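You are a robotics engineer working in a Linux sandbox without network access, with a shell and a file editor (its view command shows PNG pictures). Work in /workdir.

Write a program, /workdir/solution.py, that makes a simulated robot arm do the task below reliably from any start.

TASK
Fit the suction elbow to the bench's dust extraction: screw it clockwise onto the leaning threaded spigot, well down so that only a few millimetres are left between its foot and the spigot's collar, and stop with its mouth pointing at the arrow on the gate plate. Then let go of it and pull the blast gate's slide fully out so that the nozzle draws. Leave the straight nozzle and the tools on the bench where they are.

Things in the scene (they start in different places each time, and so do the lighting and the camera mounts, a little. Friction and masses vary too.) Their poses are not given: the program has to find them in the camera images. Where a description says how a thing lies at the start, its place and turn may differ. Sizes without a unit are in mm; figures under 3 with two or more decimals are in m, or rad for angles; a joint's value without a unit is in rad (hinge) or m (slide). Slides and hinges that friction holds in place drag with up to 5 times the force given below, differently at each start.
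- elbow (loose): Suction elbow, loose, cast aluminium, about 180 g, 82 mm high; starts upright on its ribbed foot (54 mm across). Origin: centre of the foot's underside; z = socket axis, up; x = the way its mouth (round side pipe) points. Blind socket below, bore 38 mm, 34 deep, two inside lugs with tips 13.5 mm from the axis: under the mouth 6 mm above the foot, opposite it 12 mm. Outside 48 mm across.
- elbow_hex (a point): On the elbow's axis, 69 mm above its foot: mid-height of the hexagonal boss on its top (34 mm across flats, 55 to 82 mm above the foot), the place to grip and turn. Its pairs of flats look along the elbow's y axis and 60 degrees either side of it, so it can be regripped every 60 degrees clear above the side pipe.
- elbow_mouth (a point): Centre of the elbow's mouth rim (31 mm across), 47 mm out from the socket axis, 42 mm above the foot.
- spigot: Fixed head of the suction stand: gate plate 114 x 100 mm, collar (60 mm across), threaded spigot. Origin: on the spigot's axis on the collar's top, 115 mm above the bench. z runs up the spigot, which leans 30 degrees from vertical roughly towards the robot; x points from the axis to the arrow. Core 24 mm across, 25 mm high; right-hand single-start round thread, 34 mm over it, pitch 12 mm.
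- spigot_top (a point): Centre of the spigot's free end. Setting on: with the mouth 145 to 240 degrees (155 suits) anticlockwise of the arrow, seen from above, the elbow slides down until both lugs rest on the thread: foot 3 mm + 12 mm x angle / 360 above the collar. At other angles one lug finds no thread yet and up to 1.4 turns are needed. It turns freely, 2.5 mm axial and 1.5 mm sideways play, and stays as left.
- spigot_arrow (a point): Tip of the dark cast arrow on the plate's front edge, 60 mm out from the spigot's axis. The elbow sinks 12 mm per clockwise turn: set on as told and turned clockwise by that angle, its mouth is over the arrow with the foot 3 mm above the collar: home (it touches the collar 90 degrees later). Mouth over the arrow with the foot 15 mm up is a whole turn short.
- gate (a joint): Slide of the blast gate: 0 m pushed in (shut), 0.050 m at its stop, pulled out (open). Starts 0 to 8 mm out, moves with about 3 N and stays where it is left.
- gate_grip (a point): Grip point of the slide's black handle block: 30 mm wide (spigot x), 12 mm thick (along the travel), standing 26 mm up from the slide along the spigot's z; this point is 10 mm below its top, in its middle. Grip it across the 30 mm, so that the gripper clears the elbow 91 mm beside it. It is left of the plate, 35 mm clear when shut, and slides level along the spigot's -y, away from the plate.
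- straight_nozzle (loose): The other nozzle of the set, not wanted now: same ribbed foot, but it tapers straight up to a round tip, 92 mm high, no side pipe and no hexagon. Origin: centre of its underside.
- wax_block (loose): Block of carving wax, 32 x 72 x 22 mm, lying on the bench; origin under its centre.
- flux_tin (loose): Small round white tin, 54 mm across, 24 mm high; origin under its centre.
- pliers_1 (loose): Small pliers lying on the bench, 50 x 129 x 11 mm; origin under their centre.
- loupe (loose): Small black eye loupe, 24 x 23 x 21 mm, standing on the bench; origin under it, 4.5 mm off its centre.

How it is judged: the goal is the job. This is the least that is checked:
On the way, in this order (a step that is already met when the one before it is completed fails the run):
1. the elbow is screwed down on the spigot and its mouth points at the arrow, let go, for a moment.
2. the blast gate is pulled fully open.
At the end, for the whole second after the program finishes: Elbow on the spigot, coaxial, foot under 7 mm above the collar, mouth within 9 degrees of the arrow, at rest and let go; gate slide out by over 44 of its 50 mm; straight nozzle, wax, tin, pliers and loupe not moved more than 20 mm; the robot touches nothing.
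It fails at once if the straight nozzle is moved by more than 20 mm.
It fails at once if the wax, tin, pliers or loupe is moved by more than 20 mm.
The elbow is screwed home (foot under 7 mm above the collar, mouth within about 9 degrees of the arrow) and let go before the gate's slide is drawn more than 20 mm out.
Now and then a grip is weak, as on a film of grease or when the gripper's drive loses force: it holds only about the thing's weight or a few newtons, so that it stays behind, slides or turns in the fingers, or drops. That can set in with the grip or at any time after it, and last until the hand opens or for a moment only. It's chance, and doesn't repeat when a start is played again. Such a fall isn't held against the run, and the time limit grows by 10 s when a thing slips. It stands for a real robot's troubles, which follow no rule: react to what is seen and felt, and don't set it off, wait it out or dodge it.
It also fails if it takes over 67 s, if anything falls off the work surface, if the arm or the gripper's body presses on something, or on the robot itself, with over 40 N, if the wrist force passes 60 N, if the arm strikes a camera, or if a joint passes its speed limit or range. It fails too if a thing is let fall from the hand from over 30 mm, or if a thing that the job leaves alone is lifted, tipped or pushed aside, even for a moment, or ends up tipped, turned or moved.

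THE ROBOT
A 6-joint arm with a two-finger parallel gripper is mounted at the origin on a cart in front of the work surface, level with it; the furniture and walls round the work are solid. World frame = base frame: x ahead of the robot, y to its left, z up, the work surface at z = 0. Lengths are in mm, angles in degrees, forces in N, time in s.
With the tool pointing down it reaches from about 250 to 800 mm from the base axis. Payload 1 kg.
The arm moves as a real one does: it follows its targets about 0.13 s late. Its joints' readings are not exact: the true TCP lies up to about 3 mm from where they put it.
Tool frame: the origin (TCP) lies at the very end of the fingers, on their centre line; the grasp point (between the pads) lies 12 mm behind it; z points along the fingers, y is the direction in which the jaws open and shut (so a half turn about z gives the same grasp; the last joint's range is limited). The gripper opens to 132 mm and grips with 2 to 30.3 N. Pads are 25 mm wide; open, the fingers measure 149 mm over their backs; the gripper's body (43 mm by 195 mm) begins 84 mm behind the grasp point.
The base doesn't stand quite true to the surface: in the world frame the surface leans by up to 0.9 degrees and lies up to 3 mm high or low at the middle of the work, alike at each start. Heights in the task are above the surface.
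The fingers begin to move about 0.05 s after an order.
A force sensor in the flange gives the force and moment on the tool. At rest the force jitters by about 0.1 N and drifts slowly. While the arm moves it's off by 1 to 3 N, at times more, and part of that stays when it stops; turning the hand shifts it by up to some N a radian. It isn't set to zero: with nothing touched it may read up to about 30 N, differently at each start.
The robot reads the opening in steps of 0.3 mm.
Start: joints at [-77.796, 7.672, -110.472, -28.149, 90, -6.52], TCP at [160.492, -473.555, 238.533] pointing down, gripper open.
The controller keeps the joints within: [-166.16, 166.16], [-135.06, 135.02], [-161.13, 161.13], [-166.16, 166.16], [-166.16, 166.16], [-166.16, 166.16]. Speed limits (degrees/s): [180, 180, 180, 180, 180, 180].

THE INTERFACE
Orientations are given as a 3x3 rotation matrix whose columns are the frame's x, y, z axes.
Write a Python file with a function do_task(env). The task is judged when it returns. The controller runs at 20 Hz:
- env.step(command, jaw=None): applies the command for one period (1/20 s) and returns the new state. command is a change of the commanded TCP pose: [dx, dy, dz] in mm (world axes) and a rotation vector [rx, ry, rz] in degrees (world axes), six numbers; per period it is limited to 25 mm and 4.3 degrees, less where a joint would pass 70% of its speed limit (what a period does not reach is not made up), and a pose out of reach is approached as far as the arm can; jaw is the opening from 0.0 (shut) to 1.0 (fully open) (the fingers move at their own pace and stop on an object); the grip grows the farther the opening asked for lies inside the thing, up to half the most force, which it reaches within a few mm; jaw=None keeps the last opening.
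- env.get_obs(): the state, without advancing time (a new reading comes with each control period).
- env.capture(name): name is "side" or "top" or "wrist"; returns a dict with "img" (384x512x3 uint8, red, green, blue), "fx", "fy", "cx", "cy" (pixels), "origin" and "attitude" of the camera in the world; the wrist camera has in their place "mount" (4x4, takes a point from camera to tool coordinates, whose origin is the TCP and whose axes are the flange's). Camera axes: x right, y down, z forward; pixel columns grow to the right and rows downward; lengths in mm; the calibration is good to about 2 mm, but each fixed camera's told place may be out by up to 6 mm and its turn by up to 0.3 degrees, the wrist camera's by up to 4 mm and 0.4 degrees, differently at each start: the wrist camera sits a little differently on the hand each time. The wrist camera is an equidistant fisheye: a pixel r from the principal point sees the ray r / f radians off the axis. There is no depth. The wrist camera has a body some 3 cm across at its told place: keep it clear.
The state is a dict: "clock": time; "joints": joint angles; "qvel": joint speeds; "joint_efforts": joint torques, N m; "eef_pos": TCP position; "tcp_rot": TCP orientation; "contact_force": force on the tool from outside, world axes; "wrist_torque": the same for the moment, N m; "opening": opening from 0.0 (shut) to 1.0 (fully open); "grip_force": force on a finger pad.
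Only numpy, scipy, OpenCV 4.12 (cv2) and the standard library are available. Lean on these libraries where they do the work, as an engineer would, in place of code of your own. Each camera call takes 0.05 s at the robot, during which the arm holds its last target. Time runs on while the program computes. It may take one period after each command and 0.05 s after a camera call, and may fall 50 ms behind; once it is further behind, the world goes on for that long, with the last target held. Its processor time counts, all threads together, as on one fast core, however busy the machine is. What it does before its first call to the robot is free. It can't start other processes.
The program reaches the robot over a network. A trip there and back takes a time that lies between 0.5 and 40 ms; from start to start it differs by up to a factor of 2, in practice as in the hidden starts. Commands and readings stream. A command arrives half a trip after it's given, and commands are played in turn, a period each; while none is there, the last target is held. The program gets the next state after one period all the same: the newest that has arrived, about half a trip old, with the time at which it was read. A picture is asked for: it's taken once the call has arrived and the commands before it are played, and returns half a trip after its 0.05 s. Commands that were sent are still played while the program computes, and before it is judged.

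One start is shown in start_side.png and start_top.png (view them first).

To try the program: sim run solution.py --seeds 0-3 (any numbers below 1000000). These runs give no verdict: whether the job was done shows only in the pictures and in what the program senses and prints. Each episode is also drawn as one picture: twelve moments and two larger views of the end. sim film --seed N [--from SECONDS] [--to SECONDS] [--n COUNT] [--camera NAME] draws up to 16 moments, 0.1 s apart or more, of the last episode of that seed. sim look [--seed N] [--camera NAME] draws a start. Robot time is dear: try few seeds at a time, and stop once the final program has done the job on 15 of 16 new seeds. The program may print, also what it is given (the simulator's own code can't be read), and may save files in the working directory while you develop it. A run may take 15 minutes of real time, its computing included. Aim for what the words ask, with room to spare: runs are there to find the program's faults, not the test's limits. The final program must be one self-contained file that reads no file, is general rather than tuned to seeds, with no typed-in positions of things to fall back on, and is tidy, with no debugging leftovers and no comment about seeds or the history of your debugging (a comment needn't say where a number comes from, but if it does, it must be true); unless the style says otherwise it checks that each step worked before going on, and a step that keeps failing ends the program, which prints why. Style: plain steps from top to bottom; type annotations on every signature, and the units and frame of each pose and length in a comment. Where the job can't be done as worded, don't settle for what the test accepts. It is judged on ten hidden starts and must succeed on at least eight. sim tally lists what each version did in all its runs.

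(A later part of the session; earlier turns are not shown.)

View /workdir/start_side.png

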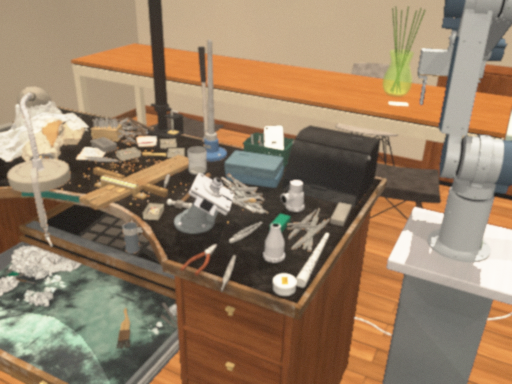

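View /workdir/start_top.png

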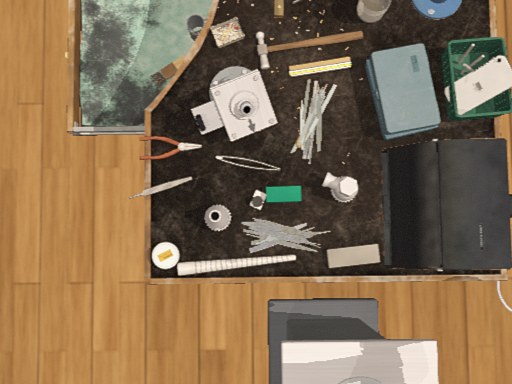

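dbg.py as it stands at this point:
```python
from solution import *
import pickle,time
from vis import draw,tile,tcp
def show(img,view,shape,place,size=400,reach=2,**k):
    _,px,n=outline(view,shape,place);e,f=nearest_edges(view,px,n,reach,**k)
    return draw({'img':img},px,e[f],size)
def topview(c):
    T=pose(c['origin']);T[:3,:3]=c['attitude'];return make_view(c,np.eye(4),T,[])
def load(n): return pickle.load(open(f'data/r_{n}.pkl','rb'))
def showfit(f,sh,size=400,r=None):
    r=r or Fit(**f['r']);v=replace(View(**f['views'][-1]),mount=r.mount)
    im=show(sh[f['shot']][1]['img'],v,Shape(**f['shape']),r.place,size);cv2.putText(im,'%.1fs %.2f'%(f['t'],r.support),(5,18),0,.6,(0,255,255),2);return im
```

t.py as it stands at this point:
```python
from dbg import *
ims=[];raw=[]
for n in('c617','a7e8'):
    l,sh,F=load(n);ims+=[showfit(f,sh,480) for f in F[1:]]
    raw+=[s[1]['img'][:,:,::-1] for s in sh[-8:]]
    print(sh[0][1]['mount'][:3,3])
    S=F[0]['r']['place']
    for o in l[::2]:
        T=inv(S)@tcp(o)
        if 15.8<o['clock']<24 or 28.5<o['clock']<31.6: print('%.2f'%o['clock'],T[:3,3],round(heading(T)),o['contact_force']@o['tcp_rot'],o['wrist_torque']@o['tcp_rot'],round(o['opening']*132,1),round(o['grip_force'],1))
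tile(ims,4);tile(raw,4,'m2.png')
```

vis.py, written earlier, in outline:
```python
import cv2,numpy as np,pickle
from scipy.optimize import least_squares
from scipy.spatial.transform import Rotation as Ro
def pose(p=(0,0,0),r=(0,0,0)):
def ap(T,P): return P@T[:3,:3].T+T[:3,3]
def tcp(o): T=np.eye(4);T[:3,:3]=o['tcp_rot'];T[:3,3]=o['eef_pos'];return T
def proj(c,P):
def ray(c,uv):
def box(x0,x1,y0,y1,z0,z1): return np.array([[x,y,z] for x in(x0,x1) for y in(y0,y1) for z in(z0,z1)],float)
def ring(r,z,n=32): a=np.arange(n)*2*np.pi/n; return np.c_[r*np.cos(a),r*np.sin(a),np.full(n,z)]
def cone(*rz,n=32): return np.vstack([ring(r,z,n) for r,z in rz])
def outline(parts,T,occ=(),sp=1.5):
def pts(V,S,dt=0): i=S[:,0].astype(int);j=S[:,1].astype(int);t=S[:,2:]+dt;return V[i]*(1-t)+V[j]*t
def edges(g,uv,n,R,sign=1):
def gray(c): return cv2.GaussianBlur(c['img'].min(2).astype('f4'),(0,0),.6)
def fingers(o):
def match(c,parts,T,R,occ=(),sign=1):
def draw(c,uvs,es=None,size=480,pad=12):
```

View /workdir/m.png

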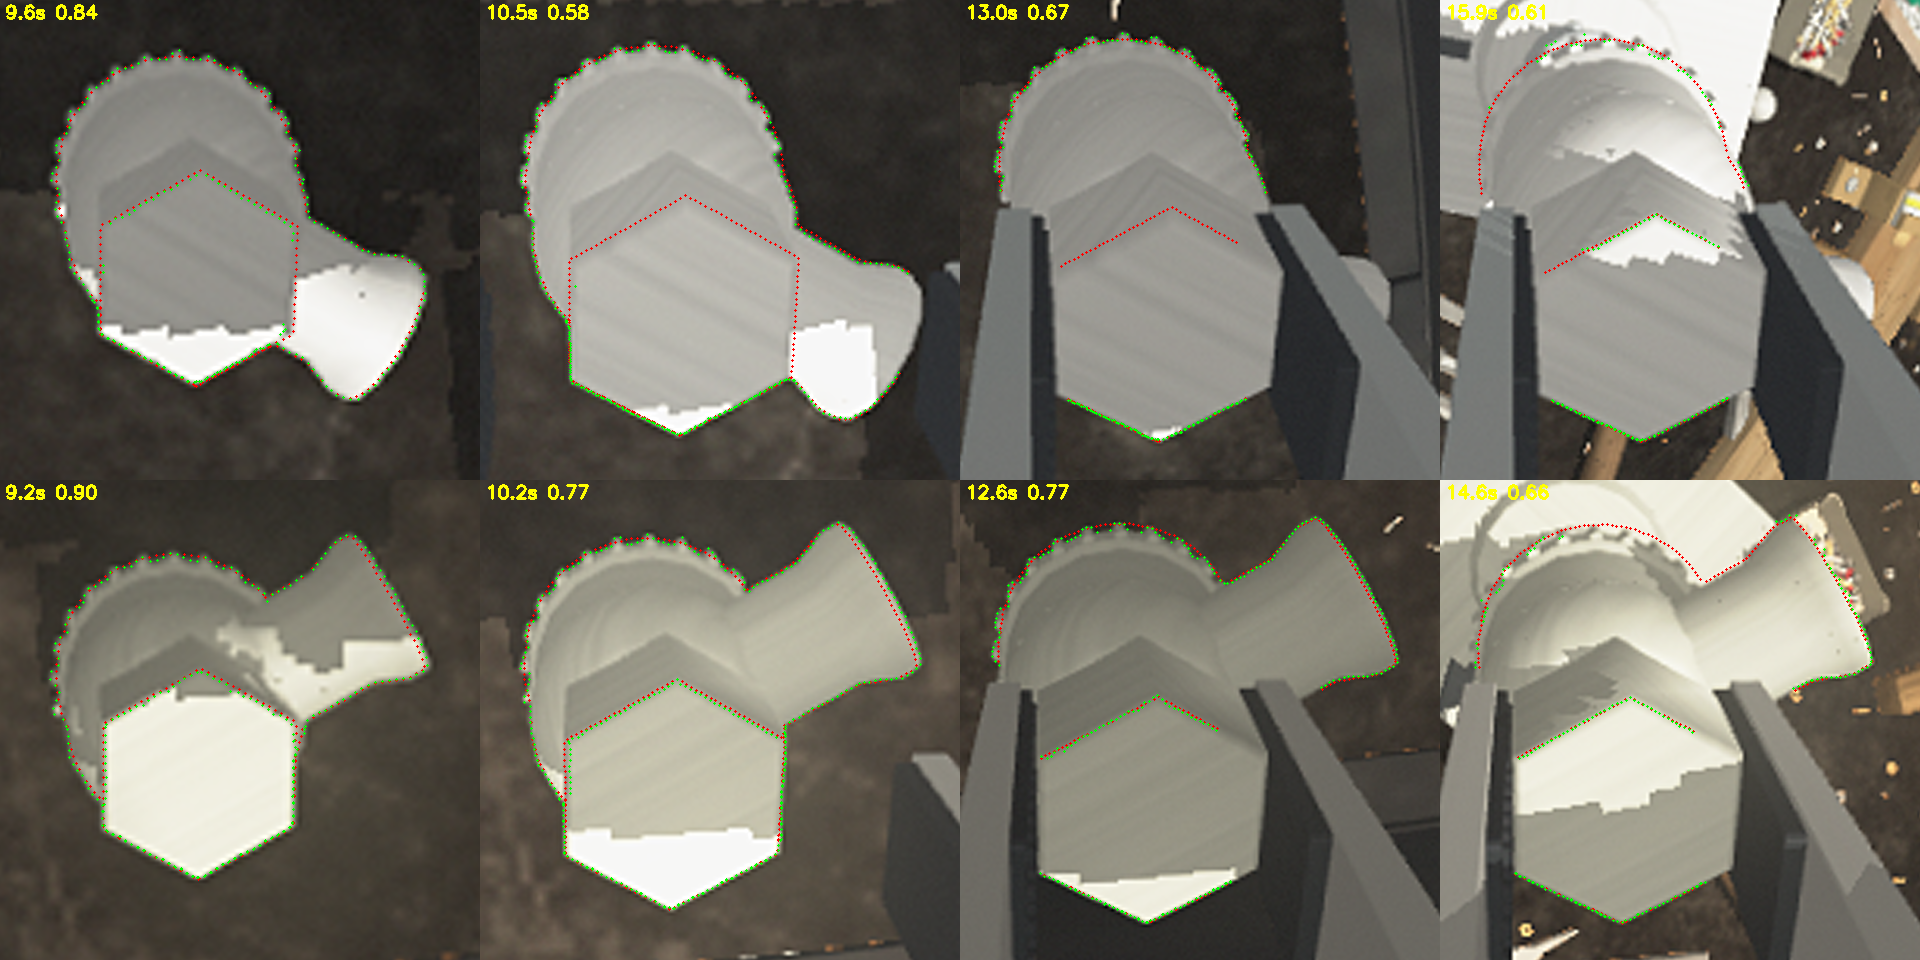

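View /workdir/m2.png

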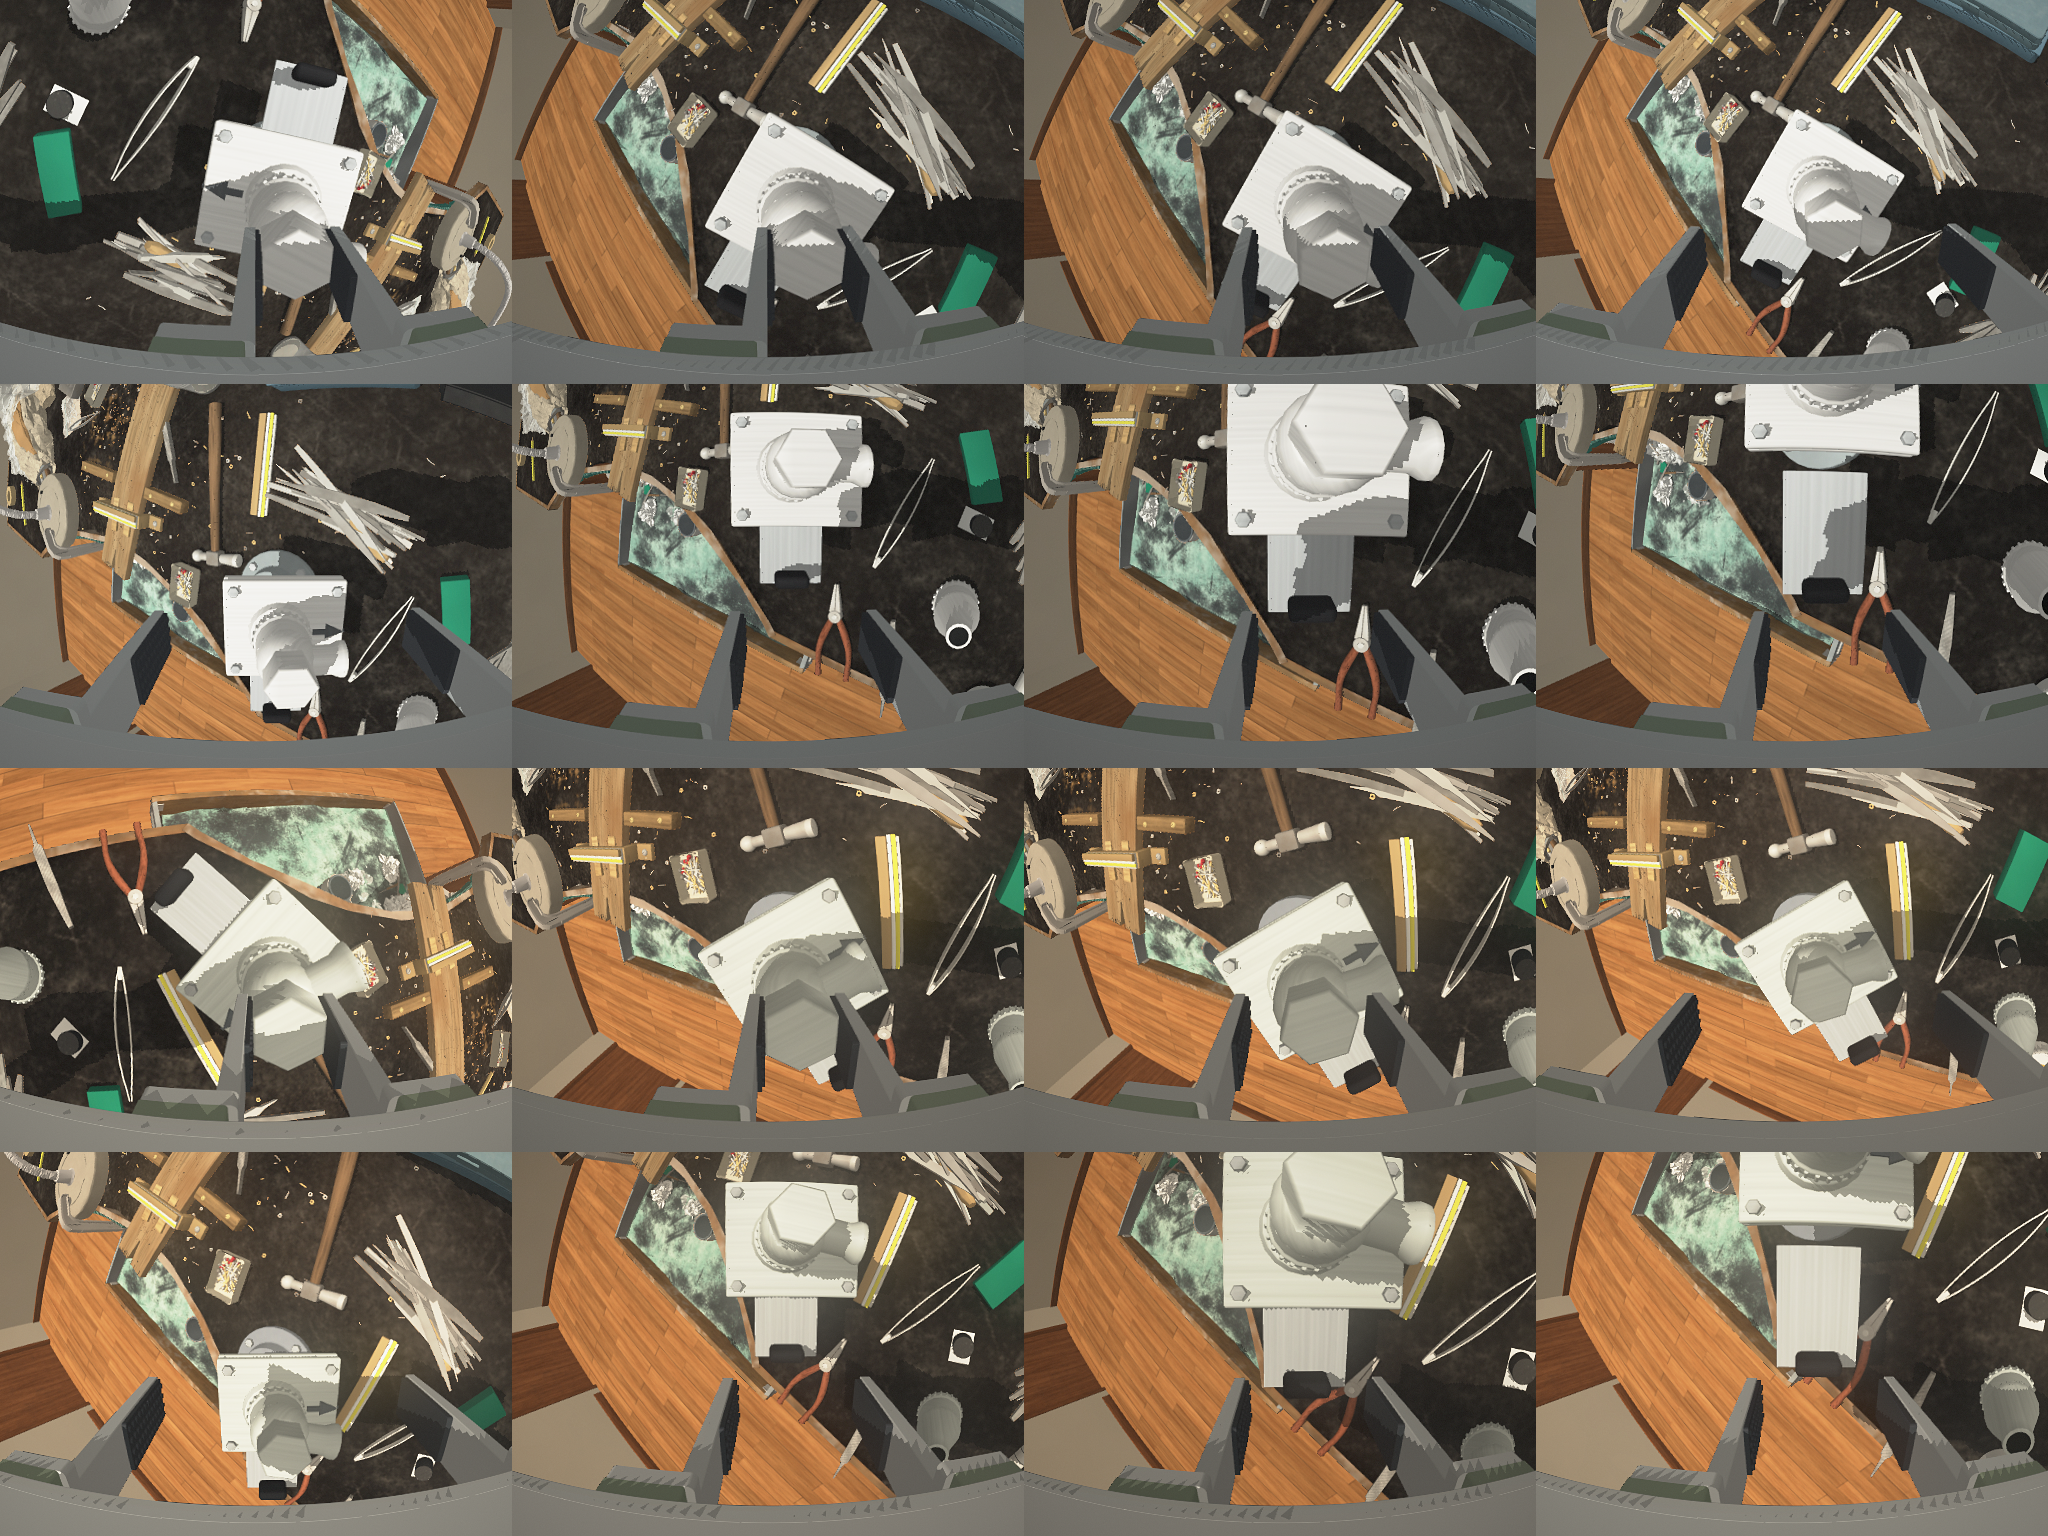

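```bash
cd /workdir; cat >> dbg.py <<'E'
def fk(q):
    a=[250.78,362.87,331.33,56.76,156.16,215.6]
    return pose((0,0,a[0]),(0,0,q[0]))@pose(turn=(0,q[1],0))@pose((0,0,a[1]),(0,-q[2],0))@pose((0,a[3],a[2]),(0,q[3],0))@pose((0,0,a[4]),(0,0,(q[4]-90)))@pose((a[5],0,0),(0,90,0))@pose(turn=(0,0,q[5]+180))
def ik(T,q): return least_squares(lambda q:difference(fk(q),T),q).x
E
cat > t.py <<'E'
from dbg import *
l,sh,F=load('c617');T=tcp(sh[0][2]);S=F[0]['r']['place']
for i,o in enumerate(l):
    c=o['cmd'];p=T[:3,3]+c[:3];T=pose(turn=c[3:])@T;T[:3,3]=p
    if (15.3<o['clock']<19 and i%2==0) or (19<o['clock']<23 and i%6==0) or 23.2<o['clock']<24.3:
        q=ik(T,o['joints']);print('%.2f'%o['clock'],(inv(S)@T)[:3,3],(inv(S)@tcp(o))[:3,3],q[:5],o['joints']-q,o['joint_efforts'][:5])
E
python3 t.py
```

```bash
cd /workdir; cat > fit3.py <<'E'
from vis import *
l,sh0=pickle.load(open('data/p1.pkl','rb'))
G=[([(c,o,pose((1.37,-1.86,-.17))@c['mount']@pose(r=(.22,.2,.06))) for t,c,o in sh0 if t in('e0','e1','e2')],pose((522,23,0),(0,0,-132)))]
for n in('c617','a7e8'):
    l,sh,F=pickle.load(open(f'data/r_{n}.pkl','rb'));m=F[0]['r']['mount']
    G.append(([(c,o,m) for t,c,o in sh[5:8]+sh[2:3]],F[2]['r']['place']))
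PX=pose((0,0,42),(0,90,0))
def geo(g): return [cone((g[0],g[10]),(g[0],g[1])),cone((g[9],5),(g[9],g[2]),(g[3],55)),cone((19.63,55),(19.63,g[11]),n=6),ap(PX,cone((g[4],0),(g[4],g[5]))),ap(PX,cone((g[4],g[5]),(g[8],g[6]),(g[12],g[7])))]
g0=np.array([27,10,42,18,12.5,36,46.,48,15.5,24,1,82,15]);N=18
x=np.zeros(N+len(g0));sig=np.r_[[20,20,2,.3,.3,20]*3,[1]*len(g0)]
def Ts(x,k,c,o,m): return inv(tcp(o)@m)@G[k][1]@pose(x[6*k:6*k+3],x[6*k+3:6*k+6])
VV=[(k,*v) for k in range(3) for v in G[k][0]]
for R in(5,3,2,2,2,2):
    M=[match(c,geo(g0+x[N:]),Ts(x,k,c,o,m),R,[ap(inv(c['mount']),f) for f in fingers(o)]) for k,c,o,m in VV]
    def res(x):
        V=np.vstack(geo(g0+x[N:]))
        return [((proj(v[1],ap(Ts(x,*v),pts(V,m[0])))-m[1])*m[2]).sum(1) for v,m in zip(VV,M)]
    x=least_squares(lambda x:np.concatenate(res(x)+[x/sig*.5]),x,loss='soft_l1',f_scale=.7).x
print(g0+x[N:],np.array([np.median(abs(r)) for r in res(x)]))
for k in range(3): print((G[k][1]@pose(x[6*k:6*k+3],x[6*k+3:6*k+6]))[:3,2:].T)
tile([draw(v[1],m[3],m[1]) for v,m in zip(VV,M)],4)
E
python3 fit3.py
```

View /workdir/m.png

```text
15.38 [  0.58   1.55 117.85] [ -0.16  14.68 124.15] [  13.63   21.73 -119.96  -81.37   89.93] [-1.58 -1.81  0.44  3.78  0.76  6.59] [ 3.41 -9.65  5.71 -3.28 -0.35]
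15.48 [  0.25   0.62 117.57] [ -1.94   7.85 121.74] [  13.74   21.87 -119.96  -81.71   89.88] [-0.9  -0.98  0.33  1.86  0.52  2.81] [  2.27 -12.58   5.59  -3.17  -0.35]
15.58 [  0.25   0.62 117.57] [ -2.77   4.84 120.72] [  13.74   21.87 -119.96  -81.71   89.88] [-0.55 -0.54  0.3   0.84  0.37  0.76] [  3.23 -11.04   5.08  -3.29  -0.33]
15.68 [  0.72   0.12 117.17] [ -2.73   3.83 120.44] [  13.8    21.93 -120.01  -81.79   89.86] [-0.47 -0.47  0.27  0.54  0.31  0.19] [ 4.03 -9.11  5.09 -3.28 -0.32]
15.78 [  1.53  -0.66 116.46] [ -1.74   2.84 119.7 ] [  13.89   22.03 -120.08  -81.9    89.83] [-0.45 -0.46  0.23  0.47  0.29  0.04] [ 4.42 -8.4   5.05 -3.34 -0.31]
15.97 [  1.53  -0.66 115.51] [  0.57   0.59 117.74] [  13.89   22.2  -120.02  -82.02   89.83] [-0.21 -0.39  0.01  0.39  0.24 -0.09] [ 3.79 -9.39  5.42 -3.39 -0.33]
16.07 [  1.53  -0.66 110.67] [  0.83   0.18 117.08] [  13.89   23.07 -119.74  -82.6    89.83] [-0.16 -1.15 -0.28  0.85  0.22 -0.11] [ 3.92 -5.84  6.38 -3.34 -0.31]
16.17 [  1.53  -0.66 101.96] [  2.19  -0.   113.74] [  13.89   24.64 -119.19  -83.63   89.83] [-0.15 -2.19 -0.83  1.44  0.22 -0.11] [ 3.96 -2.5  11.67 -3.31 -0.3 ]
16.27 [ 1.53 -0.66 93.26] [  3.68  -0.08 106.16] [  13.89   26.2  -118.61  -84.61   89.83] [-0.14 -2.49 -1.12  1.63  0.21 -0.11] [ 3.97 -5.48 12.78 -3.47 -0.31]
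16.37 [ 1.53 -0.66 88.42] [ 2.89 -0.05 97.37] [  13.89   27.07 -118.27  -85.14   89.83] [-0.14 -1.74 -0.77  1.2   0.21 -0.11] [  4.07 -11.72  10.89  -3.36  -0.33]
16.47 [ 1.53 -0.66 87.46] [ 2.63 -0.03 90.47] [  13.89   27.24 -118.2   -85.24   89.83] [-0.14 -0.68 -0.31  0.62  0.21 -0.12] [  4.1  -15.8   10.51  -3.4   -0.3 ]
16.57 [ 1.53 -0.66 87.46] [ 2.34 -0.02 87.89] [  13.89   27.24 -118.2   -85.24   89.83] [-0.14 -0.19 -0.1   0.3   0.21 -0.12] [  4.14 -13.91  10.83  -3.4   -0.32]
16.67 [ 1.27 -0.51 87.63] [ 1.59 -0.01 88.05] [  13.87   27.23 -118.18  -85.24   89.83] [-0.12 -0.14 -0.06  0.2   0.21 -0.13] [  4.2  -12.22  10.88  -3.31  -0.3 ]
16.77 [ 0.88 -0.2  87.88] [ 1.29 -0.   88.17] [  13.84   27.2  -118.16  -85.23   89.83] [-0.09 -0.12 -0.06  0.18  0.21 -0.17] [  3.73 -13.34  11.1   -3.36  -0.31]
16.87 [ 0.58  0.1  88.11] [ 0.98 -0.   88.29] [  13.81   27.18 -118.14  -85.22   89.83] [-0.06 -0.09 -0.04  0.17  0.2  -0.21] [  2.97 -14.59  11.05  -3.35  -0.29]
16.97 [ 0.37  0.4  88.3 ] [ 0.69 -0.   88.38] [  13.78   27.15 -118.13  -85.21   89.84] [-0.03 -0.07 -0.02  0.16  0.2  -0.25] [  1.99 -16.08  11.02  -3.26  -0.28]
17.07 [ 0.24  0.7  88.46] [ 0.53  0.   88.43] [  13.75   27.13 -118.13  -85.2    89.84] [-0.01 -0.05 -0.    0.15  0.2  -0.24] [  0.79 -17.89  11.01  -3.16  -0.29]
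17.24 [ 0.16  1.   87.91] [ 0.47  0.   88.46] [  13.72   27.23 -118.09  -85.27   89.84] [ 0.02 -0.15 -0.04  0.21  0.2  -0.16] [ -1.37 -21.23  11.04  -2.92  -0.24]
17.34 [ 0.08  1.29 86.65] [ 0.31  0.01 88.51] [  13.69   27.46 -117.99  -85.4    89.84] [ 0.05 -0.37 -0.12  0.35  0.19 -0.14] [ -3.09 -17.32  11.31  -3.22  -0.2 ]
17.44 [ 0.1   1.59 85.26] [-0.71  0.04 88.96] [  13.67   27.7  -117.9   -85.55   89.84] [ 0.08 -0.62 -0.14  0.42  0.19 -0.12] [-4.52 -9.18 11.19 -3.37 -0.18]
17.54 [ 0.48  1.83 83.31] [-1.62  0.76 88.6 ] [  13.64   28.01 -117.8   -85.71   89.85] [ 0.04 -0.8  -0.13  0.41  0.19 -0.11] [-4.04 -8.41 10.84 -3.3  -0.14]
17.64 [ 0.99  1.84 81.22] [-0.96  1.62 86.27] [  13.64   28.34 -117.7   -85.86   89.85] [-0.04 -0.78 -0.14  0.42  0.19 -0.1 ] [-3.77 -9.93 11.03 -3.37 -0.11]
17.74 [ 1.26  1.6  79.47] [ 0.02  2.15 83.56] [  13.66   28.64 -117.59  -86.01   89.85] [-0.12 -0.68 -0.15  0.42  0.19 -0.09] [ -3.69 -10.78  11.07  -3.4   -0.06]
17.84 [ 1.26  1.24 78.08] [ 0.61  2.27 81.33] [  13.7    28.89 -117.48  -86.16   89.85] [-0.16 -0.58 -0.16  0.41  0.18 -0.08] [ -3.59 -10.99  11.05  -3.39  -0.01]
17.94 [ 1.12  0.86 76.89] [ 0.77  2.27 79.65] [  13.73   29.12 -117.37  -86.3    89.86] [-0.2  -0.52 -0.16  0.4   0.18 -0.07] [ -2.85 -10.94  10.98  -3.38   0.01]
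18.04 [ 0.96  0.48 75.76] [ 0.66  2.28 78.33] [  13.77   29.34 -117.26  -86.44   89.86] [-0.24 -0.5  -0.16  0.39  0.18 -0.06] [ -1.79 -10.81  10.96  -3.37   0.09]
18.14 [ 0.83  0.1  74.59] [ 0.48  2.28 77.16] [  13.8    29.56 -117.16  -86.58   89.86] [-0.27 -0.5  -0.16  0.38  0.18 -0.05] [ -0.46 -10.74  10.92  -3.38   0.15]
18.24 [ 0.76 -0.29 73.35] [ 0.32  2.29 75.97] [  13.84   29.79 -117.05  -86.71   89.86] [-0.31 -0.5  -0.16  0.38  0.18 -0.05] [  1.17 -10.73  10.89  -3.37   0.22]
18.34 [ 0.74 -0.68 72.05] [ 0.21  2.3  74.74] [  13.88   30.02 -116.94  -86.85   89.86] [-0.34 -0.51 -0.16  0.38  0.17 -0.07] [  3.09 -10.78  10.88  -3.37   0.26]
18.44 [ 0.74 -1.07 70.7 ] [ 0.16  2.29 73.43] [  13.91   30.27 -116.83  -86.98   89.86] [-0.38 -0.52 -0.17  0.38  0.17 -0.09] [  4.81 -10.84  10.88  -3.35   0.33]
18.54 [ 0.75 -1.41 69.98] [ 0.19  1.49 72.12] [  13.94   30.4  -116.77  -87.05   89.87] [-0.33 -0.41 -0.12  0.31  0.17 -0.1 ] [  4.27 -11.27  10.8   -3.38   0.42]
18.64 [ 0.75 -1.47 69.48] [ 0.3   0.39 71.05] [  13.95   30.49 -116.72  -87.1    89.87] [-0.24 -0.31 -0.07  0.27  0.19 -0.11] [  3.99 -11.83  10.75  -3.38   0.35]
18.74 [ 0.71 -1.22 68.96] [ 0.32 -0.32 70.5 ] [  13.93   30.58 -116.68  -87.16   89.86] [-0.16 -0.3  -0.07  0.26  0.2  -0.12] [  3.9  -11.25  10.82  -3.37   0.33]
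18.84 [ 0.68 -0.8  68.44] [ 0.24 -0.5  70.07] [  13.89   30.67 -116.64  -87.2    89.85] [-0.1  -0.3  -0.07  0.25  0.21 -0.13] [  3.87 -11.1   10.79  -3.36   0.34]
18.94 [ 0.67 -0.35 67.9 ] [ 0.22 -0.5  69.57] [  13.85   30.76 -116.6   -87.25   89.85] [-0.06 -0.3  -0.06  0.24  0.22 -0.14] [  3.06 -11.16  10.79  -3.38   0.31]
19.14 [ 0.65  0.55 66.84] [ 0.28 -0.5  68.51] [  13.77   30.94 -116.52  -87.34   89.83] [ 0.02 -0.29 -0.06  0.24  0.23 -0.16] [  0.53 -11.23  10.79  -3.36   0.24]
19.44 [ 0.61  1.9  65.26] [-0.18 -0.33 67.39] [  13.65   31.2  -116.4   -87.47   89.81] [ 0.12 -0.32 -0.06  0.18  0.25 -0.17] [-4.44 -9.68 10.5  -2.89  0.01]
19.74 [ 0.67  2.1  67.09] [-1.13  1.99 66.9 ] [  13.63   30.87 -116.55  -87.29   89.81] [-0.08  0.14  0.23 -0.12  0.26 -0.12] [ -4.32 -14.66   7.57  -1.42  -0.27]
20.04 [ 0.81  1.87 67.73] [-0.33  2.75 67.05] [  13.65   30.76 -116.62  -87.24   89.81] [-0.16  0.11  0.24  0.15  0.22 -0.11] [ -3.9  -24.69   3.46  -1.23  -0.35]
20.43 [ 0.51  0.21 68.24] [ 0.85  2.81 68.43] [  13.81   30.72 -116.62  -87.28   89.81] [-0.32 -0.15 -0.05  0.27  0.21 -6.67] [  0.11 -25.65   4.6   -2.27  -0.31]
20.73 [ 0.29 -1.6  67.54] [ 0.85  2.9  68.44] [  14.     30.87 -116.51  -87.36   89.77] [-0.51 -0.3  -0.16  0.35  0.23 -8.39] [  3.95 -20.74   6.01  -3.15  -0.32]
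21.02 [ 0.37 -3.41 66.24] [ 0.45  1.64 68.86] [  14.18   31.12 -116.39  -87.47   89.74] [-0.55 -0.55 -0.29  0.33  0.21 -8.54] [  4.09 -12.37   7.73  -3.44  -0.34]
21.32 [ 0.65 -3.96 64.44] [ 1.3   0.41 67.6 ] [  14.22   31.39 -116.23  -87.49   89.76] [-0.47 -0.62 -0.44  0.21  0.15 -8.4 ] [  4.06 -11.23   9.83  -3.36  -0.34]
21.62 [-0.11 -4.16 63.76] [ 1.92  0.17 66.01] [  14.22   31.52 -116.05  -87.46   89.81] [-0.44 -0.53 -0.54  0.16  0.09 -8.35] [  4.12 -11.43  10.72  -3.43  -0.29]
21.93 [-0.58 -4.45 63.42] [ 1.11 -0.05 65.64] [  14.24   31.6  -115.95  -87.45   89.85] [-0.43 -0.51 -0.5   0.15  0.05 -8.34] [  4.13 -11.36  10.71  -3.5   -0.31]
22.23 [-0.64 -4.72 62.9 ] [ 0.84 -0.38 65.25] [  14.25   31.68 -115.89  -87.46   89.9 ] [-0.41 -0.51 -0.48  0.13  0.01 -8.33] [  4.08 -11.37  10.74  -3.35  -0.33]
22.52 [-0.73 -4.94 62.31] [ 0.77 -0.59 64.69] [  14.24   31.78 -115.82  -87.48   89.96] [-0.39 -0.52 -0.48  0.16 -0.06 -8.31] [  4.11 -11.41  10.73  -3.34  -0.3 ]
22.82 [-0.95 -5.17 61.75] [ 0.63 -0.69 64.1 ] [  14.24   31.89 -115.74  -87.54   90.04] [-0.37 -0.53 -0.47  0.22 -0.14 -8.29] [  4.12 -11.44  10.73  -3.4   -0.16]
23.23 [-1.35 -5.5  61.04] [ 0.25 -0.75 63.39] [  14.22   32.06 -115.65  -87.69   90.16] [-0.35 -0.55 -0.45  0.32 -0.26 -8.28] [  4.11 -11.48  10.73  -3.36   0.15]
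23.27 [-1.35 -5.5  61.04] [ 0.2  -0.75 63.3 ] [  14.22   32.06 -115.65  -87.69   90.16] [-0.35 -0.53 -0.43  0.31 -0.26 -5.53] [  4.1  -11.47  10.72  -3.37   0.22]
23.32 [-1.35 -5.5  61.04] [ 0.15 -0.75 63.21] [  14.22   32.06 -115.65  -87.69   90.16] [-0.35 -0.52 -0.42  0.3  -0.26 -3.15] [  4.09 -11.66  10.68  -3.36   0.27]
23.38 [-1.35 -5.5  61.04] [ 0.13 -0.75 63.14] [  14.22   32.06 -115.65  -87.69   90.16] [-0.35 -0.5  -0.41  0.3  -0.26 -1.66] [  4.09 -11.68  10.65  -3.37   0.27]
23.43 [-1.35 -5.54 61.03] [ 0.09 -0.75 63.12] [  14.22   32.06 -115.65  -87.69   90.19] [-0.35 -0.49 -0.4   0.28 -0.29 -1.09] [  4.85 -10.74  11.17  -3.45   0.37]
23.48 [-1.35 -5.58 61.03] [-0.18 -1.03 63.07] [  14.21   32.05 -115.65  -87.68   90.22] [-0.32 -0.46 -0.37  0.23 -0.3  -0.75] [  4.66 -10.72  11.19  -3.44   0.38]
23.52 [-1.3  -5.57 61.03] [-0.22 -1.6  62.72] [  14.2    32.05 -115.65  -87.66   90.24] [-0.27 -0.39 -0.32  0.21 -0.29 -0.49] [  4.38 -11.67  11.51  -3.74   0.39]
23.65 [-1.3  -5.57 61.03] [-0.29 -3.1  61.9 ] [  14.2    32.05 -115.65  -87.66   90.24] [-0.15 -0.24 -0.21  0.18 -0.22 -0.11] [  4.22 -12.66  11.95  -3.95   0.49]
23.70 [-1.3  -5.57 61.03] [-0.89 -3.63 62.04] [  14.2    32.05 -115.65  -87.66   90.24] [-0.12 -0.21 -0.16  0.09 -0.16 -0.06] [  4.42 -12.13  11.24  -3.08   0.28]
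23.75 [-1.3  -5.57 61.03] [-2.25 -4.05 62.66] [  14.2    32.05 -115.65  -87.66   90.24] [-0.09 -0.21 -0.06 -0.03 -0.14 -0.03] [  3.98 -10.6    9.6   -2.73   0.33]
23.80 [-1.3  -5.57 61.03] [-2.94 -4.36 62.9 ] [  14.2    32.05 -115.65  -87.66   90.24] [-0.06 -0.21  0.01 -0.03 -0.14 -0.02] [ 3.93 -9.98  9.2  -2.68  0.36]
23.85 [-1.3  -5.57 61.03] [-3.12 -4.59 62.97] [  14.2    32.05 -115.65  -87.66   90.24] [-0.04 -0.21  0.04 -0.03 -0.14 -0.02] [ 3.96 -9.35  9.41 -2.59  0.38]
23.90 [-1.3  -5.57 61.03] [-3.06 -4.74 62.91] [  14.2    32.05 -115.65  -87.66   90.24] [-0.03 -0.2   0.04 -0.03 -0.14 -0.01] [ 4.   -9.84  9.28 -2.52  0.36]
23.95 [-1.3  -5.57 61.03] [-2.9  -4.88 62.72] [  14.2    32.05 -115.65  -87.66   90.24] [-0.02 -0.18  0.04 -0.03 -0.13 -0.01] [  4.02 -10.42   9.09  -2.42   0.33]
24.00 [-1.3  -5.57 61.03] [-2.76 -4.93 62.53] [  14.2    32.05 -115.65  -87.66   90.24] [-0.01 -0.15  0.04 -0.03 -0.13 -0.01] [  4.07 -10.6    8.91  -2.29   0.35]
24.05 [-1.3  -5.57 61.03] [-2.65 -4.95 62.4 ] [  14.2    32.05 -115.65  -87.66   90.24] [-0.01 -0.14  0.03 -0.03 -0.13 -0.01] [  4.09 -10.58   8.74  -2.22   0.32]
24.18 [-1.3  -5.57 61.58] [-2.56 -4.97 62.27] [  14.2    31.95 -115.7   -87.61   90.24] [-0.01 -0.03  0.08 -0.08 -0.13 -0.01] [  4.11 -10.45   8.3   -1.99   0.33]
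24.23 [-1.31 -5.57 64.01] [-2.55 -4.97 62.27] [  14.2    31.53 -115.9   -87.39   90.24] [-0.01  0.4   0.28 -0.3  -0.13 -0.01] [  4.11 -12.02   7.81  -1.79   0.33]
24.27 [-1.31 -5.56 69.63] [-2.55 -4.97 62.27] [  14.21   30.54 -116.36  -86.86   90.24] [-0.01  1.38  0.74 -0.83 -0.12 -0.01] [  4.1  -21.11   5.96  -1.15   0.33]
```

```text
[26.95  9.05 44.23 18.   12.51 35.85 43.78 47.3  15.59 23.93  4.19 81.21 15.23] [0.19 0.23 0.23 0.74 0.61 0.36 0.3  0.46 0.18 0.21  nan]
[[ -0.     0.01   1.  ]
 [523.11  23.21   1.32]]
[[ -0.     0.02   1.  ]
 [522.96  22.91   0.71]]
[[  0.     0.01   1.  ]
 [429.33  21.8   -0.46]]
numpy/_core/fromnumeric.py:3860: RuntimeWarning: Mean of empty slice.
  return _methods._mean(a, axis=axis, dtype=dtype,
numpy/_core/_methods.py:144: RuntimeWarning: invalid value encountered in scalar divide
  ret = ret.dtype.type(ret / rcount)
```

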